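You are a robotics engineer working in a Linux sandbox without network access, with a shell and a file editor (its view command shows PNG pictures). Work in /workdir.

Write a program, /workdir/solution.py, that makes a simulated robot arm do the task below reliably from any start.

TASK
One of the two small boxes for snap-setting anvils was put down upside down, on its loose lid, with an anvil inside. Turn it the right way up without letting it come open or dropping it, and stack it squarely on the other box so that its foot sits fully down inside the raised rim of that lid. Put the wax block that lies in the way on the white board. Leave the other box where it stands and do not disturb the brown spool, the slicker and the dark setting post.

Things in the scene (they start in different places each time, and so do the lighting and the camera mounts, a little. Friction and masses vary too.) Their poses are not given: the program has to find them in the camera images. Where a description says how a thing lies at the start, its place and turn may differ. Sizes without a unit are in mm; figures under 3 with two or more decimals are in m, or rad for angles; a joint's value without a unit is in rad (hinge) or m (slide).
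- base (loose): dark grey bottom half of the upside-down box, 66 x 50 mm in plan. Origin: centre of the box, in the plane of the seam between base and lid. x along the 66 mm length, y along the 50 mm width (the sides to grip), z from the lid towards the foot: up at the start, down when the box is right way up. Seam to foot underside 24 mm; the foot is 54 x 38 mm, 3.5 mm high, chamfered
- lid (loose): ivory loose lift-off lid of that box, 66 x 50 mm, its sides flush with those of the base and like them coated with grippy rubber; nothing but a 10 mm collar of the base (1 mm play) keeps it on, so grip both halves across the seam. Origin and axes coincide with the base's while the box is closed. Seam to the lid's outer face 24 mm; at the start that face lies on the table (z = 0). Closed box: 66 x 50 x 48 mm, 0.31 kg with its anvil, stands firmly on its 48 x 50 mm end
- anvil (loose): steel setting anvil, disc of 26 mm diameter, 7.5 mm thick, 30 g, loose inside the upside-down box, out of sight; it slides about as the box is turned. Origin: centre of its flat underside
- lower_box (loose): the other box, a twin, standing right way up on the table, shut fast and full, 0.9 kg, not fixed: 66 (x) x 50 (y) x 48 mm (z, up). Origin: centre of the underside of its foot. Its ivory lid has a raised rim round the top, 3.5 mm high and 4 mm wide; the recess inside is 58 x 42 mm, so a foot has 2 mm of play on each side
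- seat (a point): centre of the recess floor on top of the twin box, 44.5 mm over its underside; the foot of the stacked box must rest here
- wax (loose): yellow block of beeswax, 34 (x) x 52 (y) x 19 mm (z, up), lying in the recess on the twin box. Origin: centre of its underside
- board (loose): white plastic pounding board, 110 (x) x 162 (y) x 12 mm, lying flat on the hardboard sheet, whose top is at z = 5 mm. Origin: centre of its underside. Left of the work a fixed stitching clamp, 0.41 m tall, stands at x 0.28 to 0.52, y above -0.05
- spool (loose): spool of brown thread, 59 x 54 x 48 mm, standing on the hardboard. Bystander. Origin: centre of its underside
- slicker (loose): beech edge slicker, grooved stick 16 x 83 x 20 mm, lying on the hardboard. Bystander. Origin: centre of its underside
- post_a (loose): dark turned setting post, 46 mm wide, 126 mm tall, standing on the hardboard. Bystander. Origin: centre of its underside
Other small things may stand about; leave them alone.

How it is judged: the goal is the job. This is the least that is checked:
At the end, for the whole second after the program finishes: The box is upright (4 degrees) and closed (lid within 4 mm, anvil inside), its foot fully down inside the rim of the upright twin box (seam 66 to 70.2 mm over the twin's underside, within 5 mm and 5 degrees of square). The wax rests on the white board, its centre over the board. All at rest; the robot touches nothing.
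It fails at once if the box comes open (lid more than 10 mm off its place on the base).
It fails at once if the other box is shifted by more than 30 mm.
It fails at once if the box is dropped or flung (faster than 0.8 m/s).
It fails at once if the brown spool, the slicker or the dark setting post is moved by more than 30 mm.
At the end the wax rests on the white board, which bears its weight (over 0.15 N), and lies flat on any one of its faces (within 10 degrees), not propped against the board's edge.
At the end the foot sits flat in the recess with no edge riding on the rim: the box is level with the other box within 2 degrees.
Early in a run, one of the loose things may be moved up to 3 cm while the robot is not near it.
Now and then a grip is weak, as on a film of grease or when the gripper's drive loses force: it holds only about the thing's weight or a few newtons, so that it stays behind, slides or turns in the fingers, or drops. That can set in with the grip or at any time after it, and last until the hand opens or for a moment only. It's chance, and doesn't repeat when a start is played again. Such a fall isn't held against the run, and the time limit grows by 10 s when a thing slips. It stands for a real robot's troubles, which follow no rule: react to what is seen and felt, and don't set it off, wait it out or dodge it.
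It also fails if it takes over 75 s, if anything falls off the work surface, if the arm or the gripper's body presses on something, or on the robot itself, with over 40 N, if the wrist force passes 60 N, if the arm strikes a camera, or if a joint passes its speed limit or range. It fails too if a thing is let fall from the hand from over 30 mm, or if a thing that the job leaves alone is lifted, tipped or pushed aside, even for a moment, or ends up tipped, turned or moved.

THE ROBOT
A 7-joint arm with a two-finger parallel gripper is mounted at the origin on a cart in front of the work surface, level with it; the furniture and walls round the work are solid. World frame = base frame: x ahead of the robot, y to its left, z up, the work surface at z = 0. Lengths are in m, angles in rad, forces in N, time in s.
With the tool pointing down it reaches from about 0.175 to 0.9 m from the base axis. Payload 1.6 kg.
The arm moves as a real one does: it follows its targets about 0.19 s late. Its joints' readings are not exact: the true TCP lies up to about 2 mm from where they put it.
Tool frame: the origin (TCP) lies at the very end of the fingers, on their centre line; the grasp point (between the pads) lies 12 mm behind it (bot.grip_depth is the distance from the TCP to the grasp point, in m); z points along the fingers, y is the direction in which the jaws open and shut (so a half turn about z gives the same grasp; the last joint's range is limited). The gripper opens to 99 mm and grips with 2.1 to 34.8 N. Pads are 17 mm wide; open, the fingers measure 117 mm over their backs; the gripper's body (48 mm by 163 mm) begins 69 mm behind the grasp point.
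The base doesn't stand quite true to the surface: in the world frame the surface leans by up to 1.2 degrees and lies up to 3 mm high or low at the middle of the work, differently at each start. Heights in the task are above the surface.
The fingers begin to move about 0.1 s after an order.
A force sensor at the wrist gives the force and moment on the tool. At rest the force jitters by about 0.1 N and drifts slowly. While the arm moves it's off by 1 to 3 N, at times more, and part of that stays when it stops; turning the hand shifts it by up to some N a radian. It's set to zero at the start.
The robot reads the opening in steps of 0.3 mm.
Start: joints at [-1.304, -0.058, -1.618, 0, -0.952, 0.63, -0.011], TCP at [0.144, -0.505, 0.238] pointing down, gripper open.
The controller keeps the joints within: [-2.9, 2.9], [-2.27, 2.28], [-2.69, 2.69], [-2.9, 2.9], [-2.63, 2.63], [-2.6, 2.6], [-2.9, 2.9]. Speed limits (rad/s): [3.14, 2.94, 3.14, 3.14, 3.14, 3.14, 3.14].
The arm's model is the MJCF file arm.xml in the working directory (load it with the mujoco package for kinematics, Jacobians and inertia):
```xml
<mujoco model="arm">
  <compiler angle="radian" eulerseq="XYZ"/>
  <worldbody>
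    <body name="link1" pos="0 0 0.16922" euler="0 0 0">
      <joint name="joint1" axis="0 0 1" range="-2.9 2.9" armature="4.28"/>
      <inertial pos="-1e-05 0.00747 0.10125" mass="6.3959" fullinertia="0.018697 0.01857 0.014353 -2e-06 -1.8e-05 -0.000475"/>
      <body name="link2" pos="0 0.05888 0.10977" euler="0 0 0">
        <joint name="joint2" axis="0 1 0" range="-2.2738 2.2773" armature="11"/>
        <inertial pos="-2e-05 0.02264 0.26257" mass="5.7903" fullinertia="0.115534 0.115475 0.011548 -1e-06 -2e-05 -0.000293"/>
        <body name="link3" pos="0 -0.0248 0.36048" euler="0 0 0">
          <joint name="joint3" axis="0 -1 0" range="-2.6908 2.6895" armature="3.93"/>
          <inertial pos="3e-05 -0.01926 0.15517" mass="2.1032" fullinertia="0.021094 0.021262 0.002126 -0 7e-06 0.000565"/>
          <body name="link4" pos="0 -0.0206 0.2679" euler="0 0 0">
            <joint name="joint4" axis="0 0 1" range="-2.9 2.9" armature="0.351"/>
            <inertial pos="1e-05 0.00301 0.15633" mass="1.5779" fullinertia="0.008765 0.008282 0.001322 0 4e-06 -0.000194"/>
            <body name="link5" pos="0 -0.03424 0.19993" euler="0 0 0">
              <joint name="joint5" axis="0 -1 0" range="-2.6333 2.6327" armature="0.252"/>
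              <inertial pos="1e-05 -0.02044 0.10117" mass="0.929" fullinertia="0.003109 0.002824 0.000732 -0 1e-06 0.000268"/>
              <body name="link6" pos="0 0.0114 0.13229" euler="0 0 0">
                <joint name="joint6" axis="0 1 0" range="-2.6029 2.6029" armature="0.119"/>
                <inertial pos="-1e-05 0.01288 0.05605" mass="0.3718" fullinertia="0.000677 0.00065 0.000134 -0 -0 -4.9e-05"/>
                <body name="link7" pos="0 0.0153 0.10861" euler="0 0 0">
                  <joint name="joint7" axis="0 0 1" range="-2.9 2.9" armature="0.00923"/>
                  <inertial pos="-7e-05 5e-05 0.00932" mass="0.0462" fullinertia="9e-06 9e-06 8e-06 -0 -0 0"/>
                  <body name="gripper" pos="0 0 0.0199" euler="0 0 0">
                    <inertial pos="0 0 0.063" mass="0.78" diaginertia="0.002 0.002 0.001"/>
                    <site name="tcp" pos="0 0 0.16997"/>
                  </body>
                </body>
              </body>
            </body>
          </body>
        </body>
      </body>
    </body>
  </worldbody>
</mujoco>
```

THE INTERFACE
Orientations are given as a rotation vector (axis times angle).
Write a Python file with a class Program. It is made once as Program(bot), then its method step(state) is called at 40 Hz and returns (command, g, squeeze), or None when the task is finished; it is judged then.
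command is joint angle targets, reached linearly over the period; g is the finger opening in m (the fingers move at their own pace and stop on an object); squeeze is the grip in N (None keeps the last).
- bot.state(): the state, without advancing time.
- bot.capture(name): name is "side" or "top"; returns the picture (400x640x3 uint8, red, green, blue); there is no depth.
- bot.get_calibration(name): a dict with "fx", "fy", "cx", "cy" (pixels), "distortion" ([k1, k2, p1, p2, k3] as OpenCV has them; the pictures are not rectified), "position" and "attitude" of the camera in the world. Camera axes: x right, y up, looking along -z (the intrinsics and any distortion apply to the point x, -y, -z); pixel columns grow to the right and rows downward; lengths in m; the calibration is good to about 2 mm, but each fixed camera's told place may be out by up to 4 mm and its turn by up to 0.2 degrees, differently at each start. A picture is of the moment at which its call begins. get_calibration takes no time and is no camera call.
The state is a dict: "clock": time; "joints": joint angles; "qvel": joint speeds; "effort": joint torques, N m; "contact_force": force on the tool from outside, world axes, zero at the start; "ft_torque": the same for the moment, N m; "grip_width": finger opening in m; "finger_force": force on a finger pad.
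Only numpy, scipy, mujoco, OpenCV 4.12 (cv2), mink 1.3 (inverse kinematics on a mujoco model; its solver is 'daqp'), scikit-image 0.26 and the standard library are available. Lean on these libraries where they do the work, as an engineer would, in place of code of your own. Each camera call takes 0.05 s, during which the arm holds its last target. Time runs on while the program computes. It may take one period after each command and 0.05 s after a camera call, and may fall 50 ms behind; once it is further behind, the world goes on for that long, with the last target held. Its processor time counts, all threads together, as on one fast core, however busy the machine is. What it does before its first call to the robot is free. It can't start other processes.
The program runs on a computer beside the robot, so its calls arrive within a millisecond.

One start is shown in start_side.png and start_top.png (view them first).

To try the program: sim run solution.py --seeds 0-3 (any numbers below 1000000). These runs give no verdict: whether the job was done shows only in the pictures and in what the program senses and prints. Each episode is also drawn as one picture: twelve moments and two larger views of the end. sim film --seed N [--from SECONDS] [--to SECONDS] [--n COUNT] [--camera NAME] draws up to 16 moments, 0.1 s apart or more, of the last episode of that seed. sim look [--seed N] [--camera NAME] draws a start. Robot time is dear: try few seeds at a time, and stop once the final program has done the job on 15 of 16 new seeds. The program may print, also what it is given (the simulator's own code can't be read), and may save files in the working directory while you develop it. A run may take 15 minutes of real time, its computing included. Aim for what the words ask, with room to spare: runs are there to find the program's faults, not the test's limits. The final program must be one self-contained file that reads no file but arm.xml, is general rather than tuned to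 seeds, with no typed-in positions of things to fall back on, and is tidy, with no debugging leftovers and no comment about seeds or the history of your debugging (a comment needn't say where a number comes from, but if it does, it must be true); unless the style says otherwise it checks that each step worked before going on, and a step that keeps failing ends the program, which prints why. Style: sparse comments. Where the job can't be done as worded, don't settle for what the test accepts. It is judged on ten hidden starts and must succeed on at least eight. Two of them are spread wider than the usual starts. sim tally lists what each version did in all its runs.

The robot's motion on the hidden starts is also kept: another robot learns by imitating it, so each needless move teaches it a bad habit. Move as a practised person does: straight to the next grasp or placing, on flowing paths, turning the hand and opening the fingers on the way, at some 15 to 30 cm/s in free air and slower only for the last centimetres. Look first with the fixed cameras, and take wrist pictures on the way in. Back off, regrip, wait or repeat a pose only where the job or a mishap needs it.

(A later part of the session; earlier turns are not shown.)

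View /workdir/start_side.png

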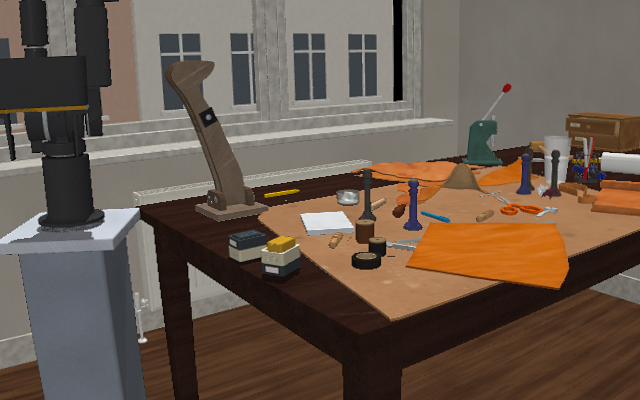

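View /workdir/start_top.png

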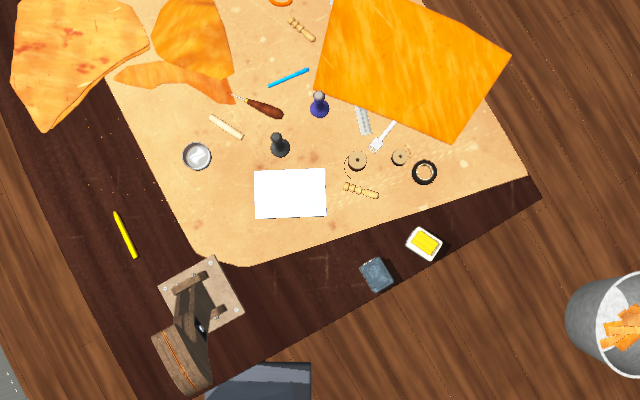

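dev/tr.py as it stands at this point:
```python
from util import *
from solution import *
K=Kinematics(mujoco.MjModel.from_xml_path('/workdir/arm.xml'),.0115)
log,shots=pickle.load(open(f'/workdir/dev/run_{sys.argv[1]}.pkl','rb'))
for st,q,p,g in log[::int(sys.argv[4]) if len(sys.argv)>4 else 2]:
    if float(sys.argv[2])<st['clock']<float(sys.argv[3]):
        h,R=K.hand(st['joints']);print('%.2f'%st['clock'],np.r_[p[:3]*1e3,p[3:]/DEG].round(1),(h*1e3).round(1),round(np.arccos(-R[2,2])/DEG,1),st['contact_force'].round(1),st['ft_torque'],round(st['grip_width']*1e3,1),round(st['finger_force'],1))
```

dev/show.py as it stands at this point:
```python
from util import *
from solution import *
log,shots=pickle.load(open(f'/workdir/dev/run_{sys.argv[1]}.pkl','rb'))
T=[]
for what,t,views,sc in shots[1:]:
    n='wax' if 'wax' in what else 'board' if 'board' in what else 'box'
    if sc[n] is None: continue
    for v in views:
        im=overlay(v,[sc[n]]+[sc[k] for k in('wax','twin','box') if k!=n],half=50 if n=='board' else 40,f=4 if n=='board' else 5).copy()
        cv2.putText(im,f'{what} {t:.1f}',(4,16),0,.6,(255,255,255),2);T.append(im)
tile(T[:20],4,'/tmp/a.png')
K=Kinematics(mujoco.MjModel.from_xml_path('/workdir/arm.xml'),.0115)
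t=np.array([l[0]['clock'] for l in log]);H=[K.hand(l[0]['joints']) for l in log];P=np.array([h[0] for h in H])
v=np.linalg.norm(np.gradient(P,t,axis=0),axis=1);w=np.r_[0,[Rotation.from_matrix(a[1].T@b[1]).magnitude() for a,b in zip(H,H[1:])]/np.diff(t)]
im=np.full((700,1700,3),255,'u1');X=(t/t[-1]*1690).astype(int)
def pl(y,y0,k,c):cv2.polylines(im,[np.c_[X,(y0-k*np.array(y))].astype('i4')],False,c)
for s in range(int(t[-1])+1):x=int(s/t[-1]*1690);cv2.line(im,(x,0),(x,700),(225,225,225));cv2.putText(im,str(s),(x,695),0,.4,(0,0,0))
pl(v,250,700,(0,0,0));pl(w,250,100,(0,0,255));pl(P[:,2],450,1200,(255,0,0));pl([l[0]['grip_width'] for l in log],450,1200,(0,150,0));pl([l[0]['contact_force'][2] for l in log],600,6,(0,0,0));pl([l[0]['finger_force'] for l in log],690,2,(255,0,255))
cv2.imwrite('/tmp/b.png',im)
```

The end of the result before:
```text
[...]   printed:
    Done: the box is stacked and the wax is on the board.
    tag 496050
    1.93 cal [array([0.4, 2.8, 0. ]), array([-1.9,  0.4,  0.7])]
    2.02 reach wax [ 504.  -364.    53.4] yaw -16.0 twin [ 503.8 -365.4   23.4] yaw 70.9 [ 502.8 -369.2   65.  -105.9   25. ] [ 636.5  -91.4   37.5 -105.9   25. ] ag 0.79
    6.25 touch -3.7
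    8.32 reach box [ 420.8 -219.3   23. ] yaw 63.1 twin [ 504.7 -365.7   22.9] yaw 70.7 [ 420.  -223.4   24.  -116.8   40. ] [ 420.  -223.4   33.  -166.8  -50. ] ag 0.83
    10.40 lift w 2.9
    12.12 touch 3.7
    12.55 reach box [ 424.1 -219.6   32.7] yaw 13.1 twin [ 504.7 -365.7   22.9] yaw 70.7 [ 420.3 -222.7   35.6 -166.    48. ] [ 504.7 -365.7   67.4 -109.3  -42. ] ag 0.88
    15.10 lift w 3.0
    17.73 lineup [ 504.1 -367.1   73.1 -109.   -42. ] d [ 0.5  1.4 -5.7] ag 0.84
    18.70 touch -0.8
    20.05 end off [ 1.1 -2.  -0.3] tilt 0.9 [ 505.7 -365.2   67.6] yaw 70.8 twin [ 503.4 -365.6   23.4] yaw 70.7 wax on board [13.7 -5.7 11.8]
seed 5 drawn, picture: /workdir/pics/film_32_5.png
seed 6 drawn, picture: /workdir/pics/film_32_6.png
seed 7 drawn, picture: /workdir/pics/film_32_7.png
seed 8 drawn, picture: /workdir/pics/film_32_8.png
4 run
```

```bash
cd /workdir; python dev/tr.py 516017 9.5 10.9 1 | cut -c1-160; echo; python dev/tr.py 501075 12.6 14.2 1; echo; python dev/tr.py 488061 11 12 1; python dev/show.py 496050
```

View /tmp/a.png

```text
9.53 [ 422.6 -174.8   30.3 -125.5   48. ] [ 419.6 -178.7   34.8] 48.0 [ 3.  -3.1  3.1] [-0.51  0.04 -0.05] 70.0 0.0
9.55 [ 422.6 -174.8   30.3 -125.5   48. ] [ 420.1 -177.8   33.8] 48.0 [ 2.9 -2.8  3.6] [-0.52  0.03 -0.06] 70.0 0.0
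9.57 [ 422.6 -174.8   30.3 -125.5   48. ] [ 420.5 -177.1   33. ] 48.0 [ 2.6 -3.   3.4] [-0.5   0.04 -0.04] 70.0 0.0
9.60 [ 422.6 -174.8   30.3 -125.5   48. ] [ 420.9 -176.5   32.4] 48.0 [ 3.  -3.1  3.9] [-0.52  0.04 -0.05] 70.0 0.0
9.62 [ 422.6 -174.8   30.3 -125.5   48. ] [ 421.3 -176.    31.9] 48.0 [ 2.9 -3.2  3.7] [-0.52  0.05 -0.05] 70.0 0.0
9.65 [ 422.6 -174.8   30.3 -125.5   48. ] [ 421.5 -175.7   31.5] 48.0 [ 3.3 -3.   3.5] [-0.51  0.04 -0.03] 70.0 0.0
9.68 [ 422.6 -174.8   30.3 -125.5   48. ] [ 421.7 -175.5   31.2] 48.0 [ 3.  -3.1  3.6] [-0.51  0.05 -0.06] 70.0 0.0
9.70 [ 422.6 -174.8   30.3 -125.5   48. ] [ 422.  -175.4   31. ] 48.0 [ 3.  -3.2  3.5] [-0.5   0.05 -0.04] 70.0 0.0
9.72 [ 422.6 -174.8   30.3 -125.5   48. ] [ 422.1 -175.3   30.9] 48.0 [ 2.8 -3.1  3.6] [-0.51  0.05 -0.05] 70.0 0.0
9.75 [ 422.6 -174.8   30.3 -125.5   48. ] [ 422.3 -175.3   30.8] 48.0 [ 2.9 -3.5  3.7] [-0.51  0.03 -0.05] 68.2 0.0
9.78 [ 422.6 -174.8   30.3 -125.5   48. ] [ 422.4 -175.3   30.7] 48.0 [ 3.1 -3.2  3.9] [-0.51  0.03 -0.06] 64.3 0.0
9.80 [ 422.6 -174.8   30.3 -125.5   48. ] [ 422.5 -175.3   30.7] 48.0 [ 3.1 -3.4  4.1] [-0.52  0.05 -0.06] 59.2 0.0
9.82 [ 422.6 -174.8   30.3 -125.5   48. ] [ 422.5 -175.3   30.6] 48.0 [ 3.  -3.4  3.9] [-0.51  0.04 -0.05] 53.5 0.0
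9.85 [ 422.6 -174.8   30.4 -125.5   48. ] [ 422.6 -175.2   30.6] 48.0 [ 1.9 -4.   4.8] [-0.39  0.16  0.03] 49.6 34.0
9.88 [ 422.6 -174.8   30.4 -125.5   48. ] [ 422.5 -175.2   30.6] 48.0 [ 1.  -4.7  6.6] [-0.34  0.14  0.06] 49.6 34.0
9.90 [ 422.6 -174.8   30.6 -125.5   48. ] [ 422.6 -175.3   30.6] 48.0 [ 0.9 -4.5  6.7] [-0.32  0.13  0.06] 49.6 34.0
9.93 [ 422.6 -174.8   30.8 -125.5   48. ] [ 422.6 -175.2   30.6] 48.0 [ 1.  -4.5  6.7] [-0.31  0.12  0.06] 49.6 34.0
9.95 [ 422.6 -174.8   31.2 -125.5   48. ] [ 422.6 -175.2   30.6] 48.0 [ 0.8 -4.6  6.7] [-0.31  0.13  0.07] 49.6 34.0
9.97 [ 422.6 -174.8   31.6 -125.5   48. ] [ 422.6 -175.3   30.6] 48.0 [ 0.6 -4.8  7.1] [-0.3   0.13  0.08] 49.6 34.0
10.00 [ 422.6 -174.8   32.1 -125.5   48. ] [ 422.6 -175.3   30.6] 48.0 [ 0.6 -4.8  6.9] [-0.31  0.15  0.08] 49.6 34.0
10.03 [ 422.6 -174.8   32.8 -125.5   48. ] [ 422.6 -175.2   30.6] 48.0 [ 1.1 -4.6  6.3] [-0.33  0.15  0.07] 49.6 34.0
10.05 [ 422.6 -174.8   33.5 -125.5   48. ] [ 422.6 -175.2   30.6] 48.0 [ 1.4 -4.4  5.3] [-0.42  0.2   0.08] 49.6 34.0
10.07 [ 422.6 -174.8   34.3 -125.5   48. ] [ 422.6 -175.3   30.6] 48.0 [ 1.7 -3.9  3.7] [-0.56  0.26  0.05] 49.6 34.0
10.10 [ 422.6 -174.8   35.1 -125.5   48. ] [ 422.6 -175.2   30.7] 48.0 [ 2.1 -3.5  3.5] [-0.57  0.25  0.05] 49.9 20.0
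10.12 [ 422.7 -174.8   36.  -125.5   47.9] [ 422.6 -175.1   30.8] 48.0 [ 2.3 -3.2  2.9] [-0.58  0.27  0.07] 49.9 13.8
10.15 [ 422.7 -174.8   36.  -125.5   47.9] [ 422.6 -175.1   31. ] 48.0 [ 2.8 -3.1  2.9] [-0.57  0.22  0.02] 49.9 12.1
10.18 [ 422.7 -174.8   35.9 -125.5   47.9] [ 422.6 -175.    31.4] 48.0 [ 3.1 -3.1  2.7] [-0.56  0.19  0.  ] 49.9 11.6
10.20 [ 422.7 -174.8   35.8 -125.5   47.9] [ 422.7 -175.    31.9] 48.0 [ 2.9 -3.2  2.5] [-0.56  0.19  0.  ] 49.9 11.4
10.22 [ 422.7 -174.8   35.6 -125.5   47.9] [ 422.8 -174.9   32.5] 48.0 [ 2.6 -3.3  3.3] [-0.55  0.2   0.01] 49.9 11.4
10.25 [ 422.7 -174.8   35.4 -125.5   47.9] [ 422.9 -174.9   33.1] 48.0 [ 2.8 -2.9  0.8] [-0.82  0.32 -0.01] 49.6 34.0
10.28 [ 422.7 -174.8   35.1 -125.5   47.9] [ 422.9 -175.1   33.6] 47.9 [ 3.1 -3.3  1. ] [-0.83  0.27 -0.06] 49.6 34.0
10.30 [ 422.7 -174.8   34.8 -125.5   48. ] [ 423.  -175.4   33.9] 47.9 [ 3.1 -3.7  0.5] [-0.84  0.28 -0.06] 49.6 34.0
10.32 [ 422.7 -174.8   34.4 -125.5   48. ] [ 423.  -175.5   34.3] 47.8 [ 2.7 -3.5  0.5] [-0.85  0.29 -0.07] 49.6 34.0
10.35 [ 422.7 -174.8   34.  -125.5   48. ] [ 423.  -175.6   34.6] 47.8 [ 2.7 -3.1  0.4] [-0.84  0.29 -0.06] 49.6 34.0
10.38 [ 422.7 -174.8   33.6 -125.5   48. ] [ 423.  -175.6   34.8] 47.8 [ 2.7 -3.3  0.7] [-0.82  0.28 -0.05] 49.6 34.0
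10.40 [ 422.7 -174.8   33.2 -125.5   48. ] [ 423.  -175.5   34.9] 47.9 [ 2.6 -3.3  0.7] [-0.83  0.27 -0.05] 49.6 34.0
10.43 [ 422.7 -174.8   32.8 -125.5   48. ] [ 423.  -175.5   35. ] 47.9 [ 2.7 -3.3  0.5] [-0.82  0.28 -0.04] 49.6 34.0
10.45 [ 422.7 -174.8   32.4 -125.5   48. ] [ 423.  -175.4   34.9] 47.9 [ 2.9 -3.2  0.8] [-0.84  0.28 -0.07] 49.6 34.0
10.47 [ 422.7 -174.8   32.1 -125.5   48. ] [ 422.9 -175.3   34.8] 47.9 [ 2.9 -3.   0.9] [-0.82  0.27 -0.04] 49.6 34.0
10.50 [ 422.7 -174.8   31.8 -125.5   48. ] [ 422.8 -175.2   34.6] 47.9 [ 2.9 -2.9  0.9] [-0.82  0.27 -0.06] 49.6 34.0
10.53 [ 422.7 -174.8   31.5 -125.5   48. ] [ 422.7 -175.    34.3] 47.9 [ 3.2 -2.9  0.5] [-0.82  0.28 -0.04] 49.6 34.0
10.55 [ 422.7 -174.8   31.2 -125.5   48. ] [ 422.6 -174.9   34. ] 47.9 [ 3.2 -2.9  0.8] [-0.84  0.26 -0.06] 49.6 34.0
10.57 [ 422.7 -174.8   30.9 -125.5   48. ] [ 422.6 -174.8   33.7] 47.9 [ 2.9 -3.7  1.1] [-0.83  0.3  -0.04] 49.6 34.0
10.60 [ 422.7 -174.8   30.6 -125.5   48. ] [ 422.4 -174.7   33.3] 48.0 [ 3.  -3.5  0.8] [-0.82  0.28 -0.04] 49.6 34.0
10.62 [ 422.7 -174.8   30.3 -125.5   48. ] [ 422.4 -174.6   33. ] 48.0 [ 2.1 -6.1  7.7] [-0.34 -0.03 -0.13] 49.6 34.0
10.65 [ 422.7 -174.8   33.  -125.5   48. ] [ 422.5 -174.4   33. ] 48.0 [ 1.3 -7.2  9.4] [-0.25 -0.09 -0.11] 49.6 34.0
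10.68 [ 422.7 -174.8   33.  -125.5   48. ] [ 422.7 -174.2   33. ] 48.1 [ 1.  -6.4  9.2] [-0.19  0.01 -0.02] 49.6 34.0
10.70 [ 422.7 -174.8   33.  -125.5   48. ] [ 422.8 -174.1   32.9] 48.1 [-0.  -7.8 12.7] [-0.02 -0.11 -0.02] 49.6 34.0
10.72 [ 422.7 -174.8   33.  -125.5   48. ] [ 422.9 -174.    32.9] 48.2 [-0.6 -7.1 12.4] [ 0.01 -0.07  0.04] 49.6 34.0
10.75 [ 422.7 -174.8   33.  -125.5   48. ] [ 422.9 -174.    32.9] 48.2 [-0.8 -6.3 11.4] [-0.05  0.01  0.07] 49.6 34.0
10.78 [ 422.7 -174.8   33.  -125.5   48. ] [ 422.9 -174.1   32.8] 48.2 [ 2.4 -2.7  3.6] [-0.46  0.06  0.  ] 51.7 0.0
10.80 [ 422.7 -174.8   33.  -125.5   48. ] [ 422.9 -174.2   32.7] 48.1 [ 3.1 -3.6  3.7] [-0.51  0.02 -0.08] 55.6 0.0
10.82 [ 422.7 -174.8   33.  -125.5   48. ] [ 423.  -174.2   32.7] 48.1 [ 2.9 -3.3  3.6] [-0.53  0.06 -0.05] 60.7 0.0
10.85 [ 422.7 -174.8   33.  -125.5   48. ] [ 422.9 -174.2   32.7] 48.1 [ 2.9 -3.3  3.8] [-0.51  0.04 -0.05] 64.6 0.0
10.88 [ 422.7 -174.8   33.  -125.5   48. ] [ 422.9 -174.2   32.7] 48.1 [ 2.9 -3.5  3.9] [-0.51  0.04 -0.07] 66.7 0.0

12.62 [ 481.  -326.8   29.2 -122.4  -32. ] [ 481.3 -327.    30.6] 31.7 [ 1.  -0.9 -0.7] [ 0.22 -0.19  0.02] 59.2 0.0
12.65 [ 481.  -326.8   29.2 -122.4  -32. ] [ 481.3 -327.2   30.7] 31.8 [ 0.7 -1.  -0.8] [ 0.22 -0.19 -0.  ] 53.5 0.0
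12.68 [ 481.  -326.8   29.2 -122.4  -32. ] [ 481.3 -327.3   30.8] 31.8 [ 0.7 -0.3 -1.7] [ 0.45 -0.23 -0.04] 49.6 34.0
12.70 [ 481.  -326.8   29.3 -122.4  -32. ] [ 481.3 -327.3   30.8] 31.8 [ 1.1 -0.4  0.8] [ 0.27 -0.18  0.03] 49.6 34.0
12.72 [ 481.  -326.8   29.4 -122.4  -32. ] [ 481.3 -327.3   30.8] 31.9 [1.2 0.2 1.6] [ 0.32 -0.12 -0.01] 49.6 34.0
12.75 [ 481.  -326.8   29.7 -122.4  -32. ] [ 481.3 -327.3   30.8] 31.9 [1.1 0.2 1.7] [ 0.31 -0.12 -0.01] 49.6 34.0
12.78 [ 481.  -326.8   30.  -122.4  -32. ] [ 481.3 -327.3   30.8] 31.9 [1.1 0.3 2.3] [ 0.28 -0.1  -0.01] 49.6 34.0
12.80 [ 481.  -326.8   30.5 -122.4  -32. ] [ 481.4 -327.3   30.8] 31.9 [1.1 0.5 2.9] [ 0.26 -0.09 -0.03] 49.6 34.0
12.82 [ 481.  -326.8   31.  -122.4  -32. ] [ 481.3 -327.3   30.8] 31.9 [0.9 0.3 2.9] [ 0.22 -0.09 -0.03] 49.6 34.0
12.85 [ 481.  -326.8   31.6 -122.4  -32. ] [ 481.4 -327.3   30.8] 31.9 [1.  0.2 2.6] [ 0.2  -0.12 -0.02] 49.6 34.0
12.88 [ 481.  -326.8   32.4 -122.4  -32. ] [ 481.3 -327.3   30.8] 32.0 [ 1.1 -0.2  2.4] [ 0.17 -0.16 -0.  ] 49.6 34.0
12.90 [ 481.  -326.8   33.2 -122.4  -32. ] [ 481.3 -327.3   30.8] 32.0 [ 1.3 -0.9  1.4] [ 0.15 -0.23  0.01] 49.6 34.0
12.93 [ 481.  -326.8   34.  -122.4  -32. ] [ 481.4 -327.3   30.8] 32.0 [ 1.4 -1.5  0.4] [ 0.13 -0.31  0.06] 49.6 34.0
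12.95 [ 481.  -326.8   34.8 -122.4  -31.9] [ 481.3 -327.3   30.8] 32.0 [ 1.8 -1.8 -0.1] [ 0.11 -0.38  0.1 ] 49.6 34.0
12.97 [ 481.  -326.8   35.6 -122.4  -31.8] [ 481.3 -327.3   30.8] 32.0 [ 2.  -1.7 -1.5] [ 0.21 -0.45  0.1 ] 49.6 34.0
13.00 [ 481.  -326.8   36.4 -122.4  -31.6] [ 481.2 -327.2   30.9] 32.0 [ 1.5 -1.2 -3.5] [ 0.44 -0.38  0.03] 49.6 34.0
13.03 [ 481.  -326.8   37.  -122.4  -31.3] [ 480.9 -327.1   31. ] 32.0 [ 1.2 -1.2 -3.5] [ 0.47 -0.36  0.01] 49.6 34.0
13.05 [ 481.  -326.8   37.6 -122.4  -30.9] [ 480.6 -327.    31.3] 32.0 [ 0.6 -1.6 -4. ] [ 0.45 -0.33  0.02] 49.6 34.0
13.07 [ 481.  -326.8   38.2 -122.4  -30.4] [ 480.4 -326.8   31.6] 32.0 [ 0.6 -1.8 -3.5] [ 0.44 -0.3   0.  ] 49.6 34.0
13.10 [ 481.  -326.8   38.7 -122.4  -29.7] [ 480.4 -326.5   32.1] 31.9 [ 0.8 -1.4 -3.3] [ 0.46 -0.33  0.  ] 49.6 34.0
13.12 [ 481.  -326.8   39.1 -122.4  -29. ] [ 480.4 -326.3   32.6] 31.8 [ 0.5 -1.3 -3.5] [ 0.45 -0.33 -0.  ] 49.6 34.0
13.15 [ 481.  -326.8   39.4 -122.4  -28.3] [ 480.5 -326.    33.2] 31.7 [ 0.5 -1.1 -3.8] [ 0.46 -0.34  0.02] 49.6 34.0
13.18 [ 481.  -326.8   39.7 -122.4  -27.4] [ 480.7 -325.8   33.9] 31.4 [ 0.8 -1.3 -4.1] [ 0.46 -0.33 -0.  ] 49.6 34.0
13.20 [ 481.  -326.8   40.1 -122.4  -26.6] [ 480.8 -325.7   34.7] 31.2 [ 0.8 -1.9 -3.1] [ 0.34 -0.28  0.02] 49.9 19.2
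13.22 [ 481.  -326.8   40.  -122.4  -26.6] [ 480.8 -325.7   35.4] 30.8 [ 0.  -1.  -2.3] [ 0.36 -0.16 -0.06] 49.9 12.4
13.25 [ 481.  -326.8   39.9 -122.4  -26.8] [ 480.8 -325.8   36.3] 30.4 [ 0.9 -0.6 -2. ] [ 0.29 -0.24 -0.  ] 49.9 10.7
13.28 [ 481.  -326.8   39.8 -122.4  -27. ] [ 480.9 -325.8   36.9] 29.9 [ 1.4 -1.7 -4.1] [ 0.4  -0.3   0.02] 49.6 34.0
13.30 [ 481.  -326.8   39.6 -122.4  -27.5] [ 481.  -325.8   37.5] 29.3 [ 1.8 -1.6 -4.3] [ 0.41 -0.34  0.03] 49.6 34.0
13.32 [ 481.  -326.8   39.2 -122.4  -28. ] [ 481.  -326.    38.2] 28.8 [ 1.8 -2.6 -4.8] [ 0.43 -0.31  0.02] 49.6 34.0
13.35 [ 481.  -326.8   38.8 -122.4  -28.6] [ 480.9 -326.4   39.1] 28.4 [ 1.6 -2.7 -3.3] [ 0.41 -0.3   0.01] 49.6 34.0
13.38 [ 481.  -326.8   38.3 -122.4  -29.2] [ 480.7 -326.9   40. ] 28.1 [ 0.5 -3.1 -3.5] [ 0.38 -0.28  0.  ] 49.6 34.0
13.40 [ 481.  -326.8   37.8 -122.4  -29.8] [ 480.6 -327.4   40.8] 28.0 [-0.3 -2.8 -3.6] [ 0.36 -0.27  0.02] 49.6 34.0
13.43 [ 481.  -326.8   37.2 -122.4  -30.5] [ 480.6 -327.9   41.5] 27.9 [-0.1 -2.8 -3.1] [ 0.27 -0.21  0.01] 49.6 34.0
13.45 [ 481.  -326.8   36.5 -122.4  -31. ] [ 480.8 -328.1   41.8] 28.0 [ 1.3 -1.7 -2.8] [ 0.36 -0.28  0.01] 49.6 34.0
13.47 [ 481.  -326.8   35.8 -122.4  -31.5] [ 480.9 -328.2   41.7] 28.1 [ 1.1 -2.  -3.3] [ 0.36 -0.3   0.02] 49.6 34.0
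13.50 [ 481.  -326.8   35.2 -122.4  -31.8] [ 480.9 -328.3   41.4] 28.3 [ 0.6 -1.8 -3.2] [ 0.35 -0.27  0.  ] 49.6 34.0
13.53 [ 481.  -326.8   34.6 -122.4  -31.9] [ 480.8 -328.3   41. ] 28.7 [ 0.3 -2.3 -3.6] [ 0.36 -0.27  0.01] 49.6 34.0
13.55 [ 481.  -326.8   34.  -122.4  -32. ] [ 480.8 -328.1   40.2] 29.1 [ 0.5 -2.6 -3.8] [ 0.37 -0.29  0.01] 49.6 34.0
13.57 [ 481.  -326.8   33.4 -122.4  -32. ] [ 480.9 -327.9   39.3] 29.5 [ 1.  -2.1 -3.6] [ 0.38 -0.3   0.01] 49.6 34.0
13.60 [ 481.  -326.8   32.9 -122.4  -32. ] [ 480.9 -327.6   38.2] 29.9 [ 1.3 -1.9 -4.2] [ 0.38 -0.3   0.02] 49.6 34.0
13.62 [ 481.  -326.8   32.5 -122.4  -32. ] [ 480.9 -327.2   37. ] 30.3 [ 1.1 -1.4 -4. ] [ 0.42 -0.31  0.02] 49.6 34.0
13.65 [ 481.  -326.8   32.  -122.4  -32. ] [ 480.9 -327.2   36.4] 30.7 [ 1.  -0.2 15.7] [-0.51  0.49 -0.11] 49.6 34.0
13.68 [ 481.  -326.8   32.  -122.4  -32. ] [ 480.7 -327.4   36.3] 31.1 [ 2.   5.4 21.5] [-0.04  0.5  -0.32] 49.6 34.0
13.70 [ 481.  -326.8   32.  -122.4  -32. ] [ 480.7 -327.4   36.2] 31.4 [-1.5 -1.  13.7] [-0.54  0.63 -0.2 ] 49.6 34.0
13.72 [ 481.  -326.8   32.  -122.4  -32. ] [ 480.7 -327.5   36.2] 31.6 [-1.7 -0.7 15.4] [-0.67  0.72 -0.2 ] 49.6 34.0
13.75 [ 481.  -326.8   31.9 -122.4  -32. ] [ 480.6 -327.6   36. ] 31.8 [-1.   1.9 19.5] [-0.57  0.84 -0.28] 49.6 34.0
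13.78 [ 481.  -326.8   31.8 -122.4  -32. ] [ 480.6 -327.6   36. ] 32.0 [-0.8  3.3 22.8] [-0.65  0.98 -0.31] 49.6 34.0
13.80 [ 481.  -326.8   31.6 -122.4  -32. ] [ 480.6 -327.6   36. ] 32.1 [-1.3  3.3 22. ] [-0.58  1.05 -0.33] 49.6 34.0
13.82 [ 481.  -326.8   31.4 -122.4  -32. ] [ 480.6 -327.6   36. ] 32.2 [-1.8  3.1 21.8] [-0.58  1.09 -0.33] 49.6 34.0
13.85 [ 481.  -326.8   36.  -122.4  -32. ] [ 480.6 -327.6   36. ] 32.2 [-1.8  3.4 21.9] [-0.58  1.12 -0.33] 49.6 34.0
13.88 [ 481.  -326.8   36.  -122.4  -32. ] [ 480.6 -327.6   36. ] 32.3 [-1.8  4.1 22.9] [-0.53  1.17 -0.35] 49.6 34.0
13.90 [ 481.  -326.8   36.  -122.4  -32. ] [ 480.6 -327.6   36. ] 32.3 [-1.8  4.2 22.9] [-0.48  1.18 -0.36] 49.6 34.0
13.93 [ 481.  -326.8   36.  -122.4  -32. ] [ 480.6 -327.6   36. ] 32.3 [-1.6  2.9 20. ] [-0.44  1.02 -0.32] 49.6 34.0
13.95 [ 481.  -326.8   36.  -122.4  -32. ] [ 480.6 -327.6   36. ] 32.3 [-1.5  1.1 16.6] [-0.46  0.83 -0.2 ] 49.6 34.0
13.97 [ 481.  -326.8   36.  -122.4  -32. ] [ 481.1 -327.4   35.5] 32.3 [ 0.1 -1.5 -1.9] [ 0.23 -0.13 -0.02] 51.7 0.0
14.00 [ 481.  -326.8   36.  -122.4  -32. ] [ 481.8 -327.2   35. ] 32.1 [ 1.6 -1.7 -1. ] [ 0.21 -0.25  0.05] 55.6 0.0
14.03 [ 481.  -326.8   36.  -122.4  -32. ] [ 481.8 -327.    34.7] 32.1 [ 0.6 -1.5 -1.4] [ 0.24 -0.2   0.02] 60.7 0.0
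14.05 [ 481.  -326.8   36.  -122.4  -32. ] [ 481.7 -326.8   34.5] 32.1 [ 0.9 -1.7 -0.7] [ 0.22 -0.21  0.03] 64.6 0.0
14.07 [ 481.  -326.8   36.  -122.4  -32. ] [ 481.5 -326.7   34.4] 32.1 [ 0.4 -1.7 -0.9] [ 0.22 -0.2   0.02] 66.7 0.0
14.10 [ 481.  -326.8   36.  -122.4  -32. ] [ 481.4 -326.7   34.3] 32.1 [ 0.8 -1.5 -0.8] [ 0.22 -0.2   0.  ] 68.2 0.0
14.12 [ 481.  -326.8   36.  -122.4  -32. ] [ 481.4 -326.6   34.3] 32.1 [ 0.7 -1.4 -0.8] [ 0.24 -0.2   0.01] 68.8 0.0
14.15 [ 481.  -326.8   36.  -122.4  -32. ] [ 481.4 -326.6   34.4] 32.1 [ 0.7 -1.5 -0.6] [ 0.23 -0.18  0.01] 69.4 0.0
14.18 [ 481.  -326.8   36.  -122.4  -32. ] [ 481.3 -326.5   34.5] 32.1 [ 0.8 -1.6 -0.7] [ 0.21 -0.18  0.01] 69.7 0.0

11.03 [ 520.8 -432.8   40.9 -129.8   34.6] [ 518.4 -431.6   42.8] 19.7 [ 1.5 -1.6 -0.1] [-0.44  0.13  0.03] 49.6 34.0
11.05 [ 520.8 -432.8   40.4 -129.8   36.4] [ 518.5 -431.7   42.7] 21.4 [ 2.  -2.  -1.1] [-0.47  0.15  0.04] 49.6 34.0
11.07 [ 520.8 -432.8   39.9 -129.8   38.1] [ 518.6 -431.7   42.5] 23.2 [ 2.4 -1.7 -1.3] [-0.5   0.18  0.04] 49.6 34.0
11.10 [ 520.8 -432.8   39.4 -129.8   39.9] [ 518.6 -431.7   42.2] 24.9 [ 1.5 -2.3 -2.3] [-0.54  0.22  0.05] 49.6 34.0
11.12 [ 520.8 -432.8   38.9 -129.8   41.6] [ 518.7 -431.7   41.9] 26.6 [ 2.1 -3.2 -1.9] [-0.57  0.25  0.06] 49.6 34.0
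11.15 [ 520.8 -432.8   38.3 -129.8   43.2] [ 518.7 -431.8   41.6] 28.4 [ 2.  -3.  -2.3] [-0.59  0.28  0.05] 49.6 34.0
11.18 [ 520.8 -432.8   37.7 -129.8   44.7] [ 518.8 -431.8   41.3] 30.1 [ 1.1 -3.  -2.6] [-0.64  0.31  0.05] 49.6 34.0
11.20 [ 520.8 -432.8   37.1 -129.8   46. ] [ 518.9 -431.9   40.8] 31.9 [ 0.9 -3.9 -1.9] [-0.66  0.32  0.07] 49.6 34.0
11.22 [ 520.8 -432.8   36.5 -129.8   47.2] [ 519.  -431.9   40.4] 33.6 [ 1.1 -5.5 -2.9] [-0.69  0.36  0.05] 49.6 34.0
11.25 [ 520.8 -432.8   35.9 -129.8   48.1] [ 519.  -432.    39.9] 35.3 [ 0.2 -3.  -2.2] [-0.73  0.38  0.05] 49.6 34.0
11.28 [ 520.8 -432.8   35.3 -129.8   48.8] [ 519.1 -432.1   39.4] 37.0 [-0.7 -3.  -3.4] [-0.76  0.41  0.06] 49.6 34.0
11.30 [ 520.8 -432.8   34.7 -129.8   49.4] [ 519.1 -432.4   38.7] 38.6 [-0.7 -3.3 -2.7] [-0.78  0.43  0.06] 49.6 34.0
11.32 [ 520.8 -432.8   34.1 -129.8   49.7] [ 519.  -432.6   37.8] 40.1 [-0.1 -4.9 -1.9] [-0.82  0.45  0.06] 49.6 34.0
11.35 [ 520.8 -432.8   33.5 -129.8   49.9] [ 518.9 -432.8   36.9] 41.6 [ 0.1 -5.1 -2.2] [-0.84  0.47  0.07] 49.6 34.0
11.38 [ 520.8 -432.8   32.9 -129.8   50. ] [ 518.8 -433.    35.9] 42.9 [-0.9 -4.5 -3.3] [-0.87  0.51  0.07] 49.6 34.0
11.40 [ 520.8 -432.8   32.4 -129.8   50. ] [ 518.6 -433.2   34.8] 44.1 [-1.1 -5.1 -3.2] [-0.89  0.54  0.08] 49.6 34.0
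11.43 [ 520.8 -432.8   31.9 -129.8   50. ] [ 518.4 -433.4   33.8] 45.2 [ -7.4 -12.   10.2] [-0.37  0.26  0.1 ] 49.6 34.0
11.45 [ 520.8 -432.8   33.5 -129.8   50. ] [ 518.3 -433.7   33.5] 46.1 [ -7.1 -11.7  12.1] [-0.25  0.16  0.13] 49.6 34.0
11.47 [ 520.8 -432.8   33.5 -129.8   50. ] [ 518.1 -434.    33.3] 47.0 [-6.3 -8.6  6.7] [-0.27  0.48  0.33] 49.6 34.0
11.50 [ 520.8 -432.8   33.5 -129.8   50. ] [ 518.  -434.2   33.1] 47.6 [-6.3 -8.5  7.9] [-0.13  0.42  0.37] 49.6 34.0
11.53 [ 520.8 -432.8   33.5 -129.8   50. ] [ 517.9 -434.4   32.9] 48.1 [-5.9 -8.5  7.1] [-0.11  0.41  0.36] 49.6 34.0
11.55 [ 520.8 -432.8   33.5 -129.8   50. ] [ 518.  -434.5   32.8] 48.5 [-4.9 -8.1  5.8] [-0.2   0.48  0.37] 49.6 34.0
11.57 [ 520.8 -432.8   33.5 -129.8   50. ] [ 518.2 -434.6   32.6] 48.8 [-0.3 -5.4  0.1] [-0.65  0.33  0.09] 51.7 0.0
11.60 [ 520.8 -432.8   33.5 -129.8   50. ] [ 518.5 -434.6   32.4] 49.0 [-1.  -5.3  0.3] [-0.67  0.35  0.06] 55.6 0.0
11.62 [ 520.8 -432.8   33.5 -129.8   49.8] [ 518.8 -434.3   32.4] 49.2 [-0.4 -5.6  0.5] [-0.67  0.35  0.07] 60.7 0.0
11.65 [ 520.8 -432.8   33.5 -129.8   49. ] [ 519.1 -433.9   32.6] 49.4 [-0.4 -5.5  0.6] [-0.65  0.34  0.07] 64.6 0.0
11.72 [ 520.7 -432.8   33.5 -129.8   47.5] [ 520.  -433.    33.7] 49.7 [-1.1 -5.5  0.1] [-0.65  0.35  0.09] 68.8 0.0
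11.75 [ 520.7 -432.9   33.5 -129.8   45.1] [ 520.2 -432.9   34.1] 49.7 [-1.2 -5.8 -0.2] [-0.66  0.34  0.09] 69.4 0.0
11.82 [ 520.6 -432.9   33.5 -129.8   43.7] [ 520.6 -433.5   33.9] 49.3 [-1.4 -6.4  0.5] [-0.67  0.36  0.08] 70.0 0.0
11.85 [ 520.6 -432.9   33.5 -129.8   42.1] [ 520.5 -433.6   33.7] 49.0 [-0.9 -6.3  0.6] [-0.67  0.35  0.08] 70.0 0.0
11.88 [ 520.5 -432.9   33.5 -129.8   40.4] [ 520.4 -433.5   33.5] 48.7 [-0.8 -6.6  0.9] [-0.65  0.34  0.07] 70.0 0.0
11.90 [ 520.5 -432.9   33.5 -129.8   38.6] [ 520.2 -433.4   32.9] 48.1 [-1.1 -6.8  0.2] [-0.65  0.34  0.07] 70.0 0.0
11.93 [ 520.4 -432.9   33.5 -129.8   36.9] [ 519.9 -433.4   32.2] 47.4 [-0.7 -6.1  0.2] [-0.66  0.33  0.07] 70.0 0.0
11.95 [ 520.4 -433.    33.5 -129.8   35.1] [ 519.7 -433.4   31.6] 46.5 [-0.9 -5.9  0. ] [-0.67  0.32  0.07] 70.0 0.0
11.97 [ 520.3 -433.    33.5 -129.8   33.4] [ 519.4 -433.3   31.1] 45.4 [-0.5 -5.4 -0.3] [-0.63  0.34  0.07] 70.0 0.0
```

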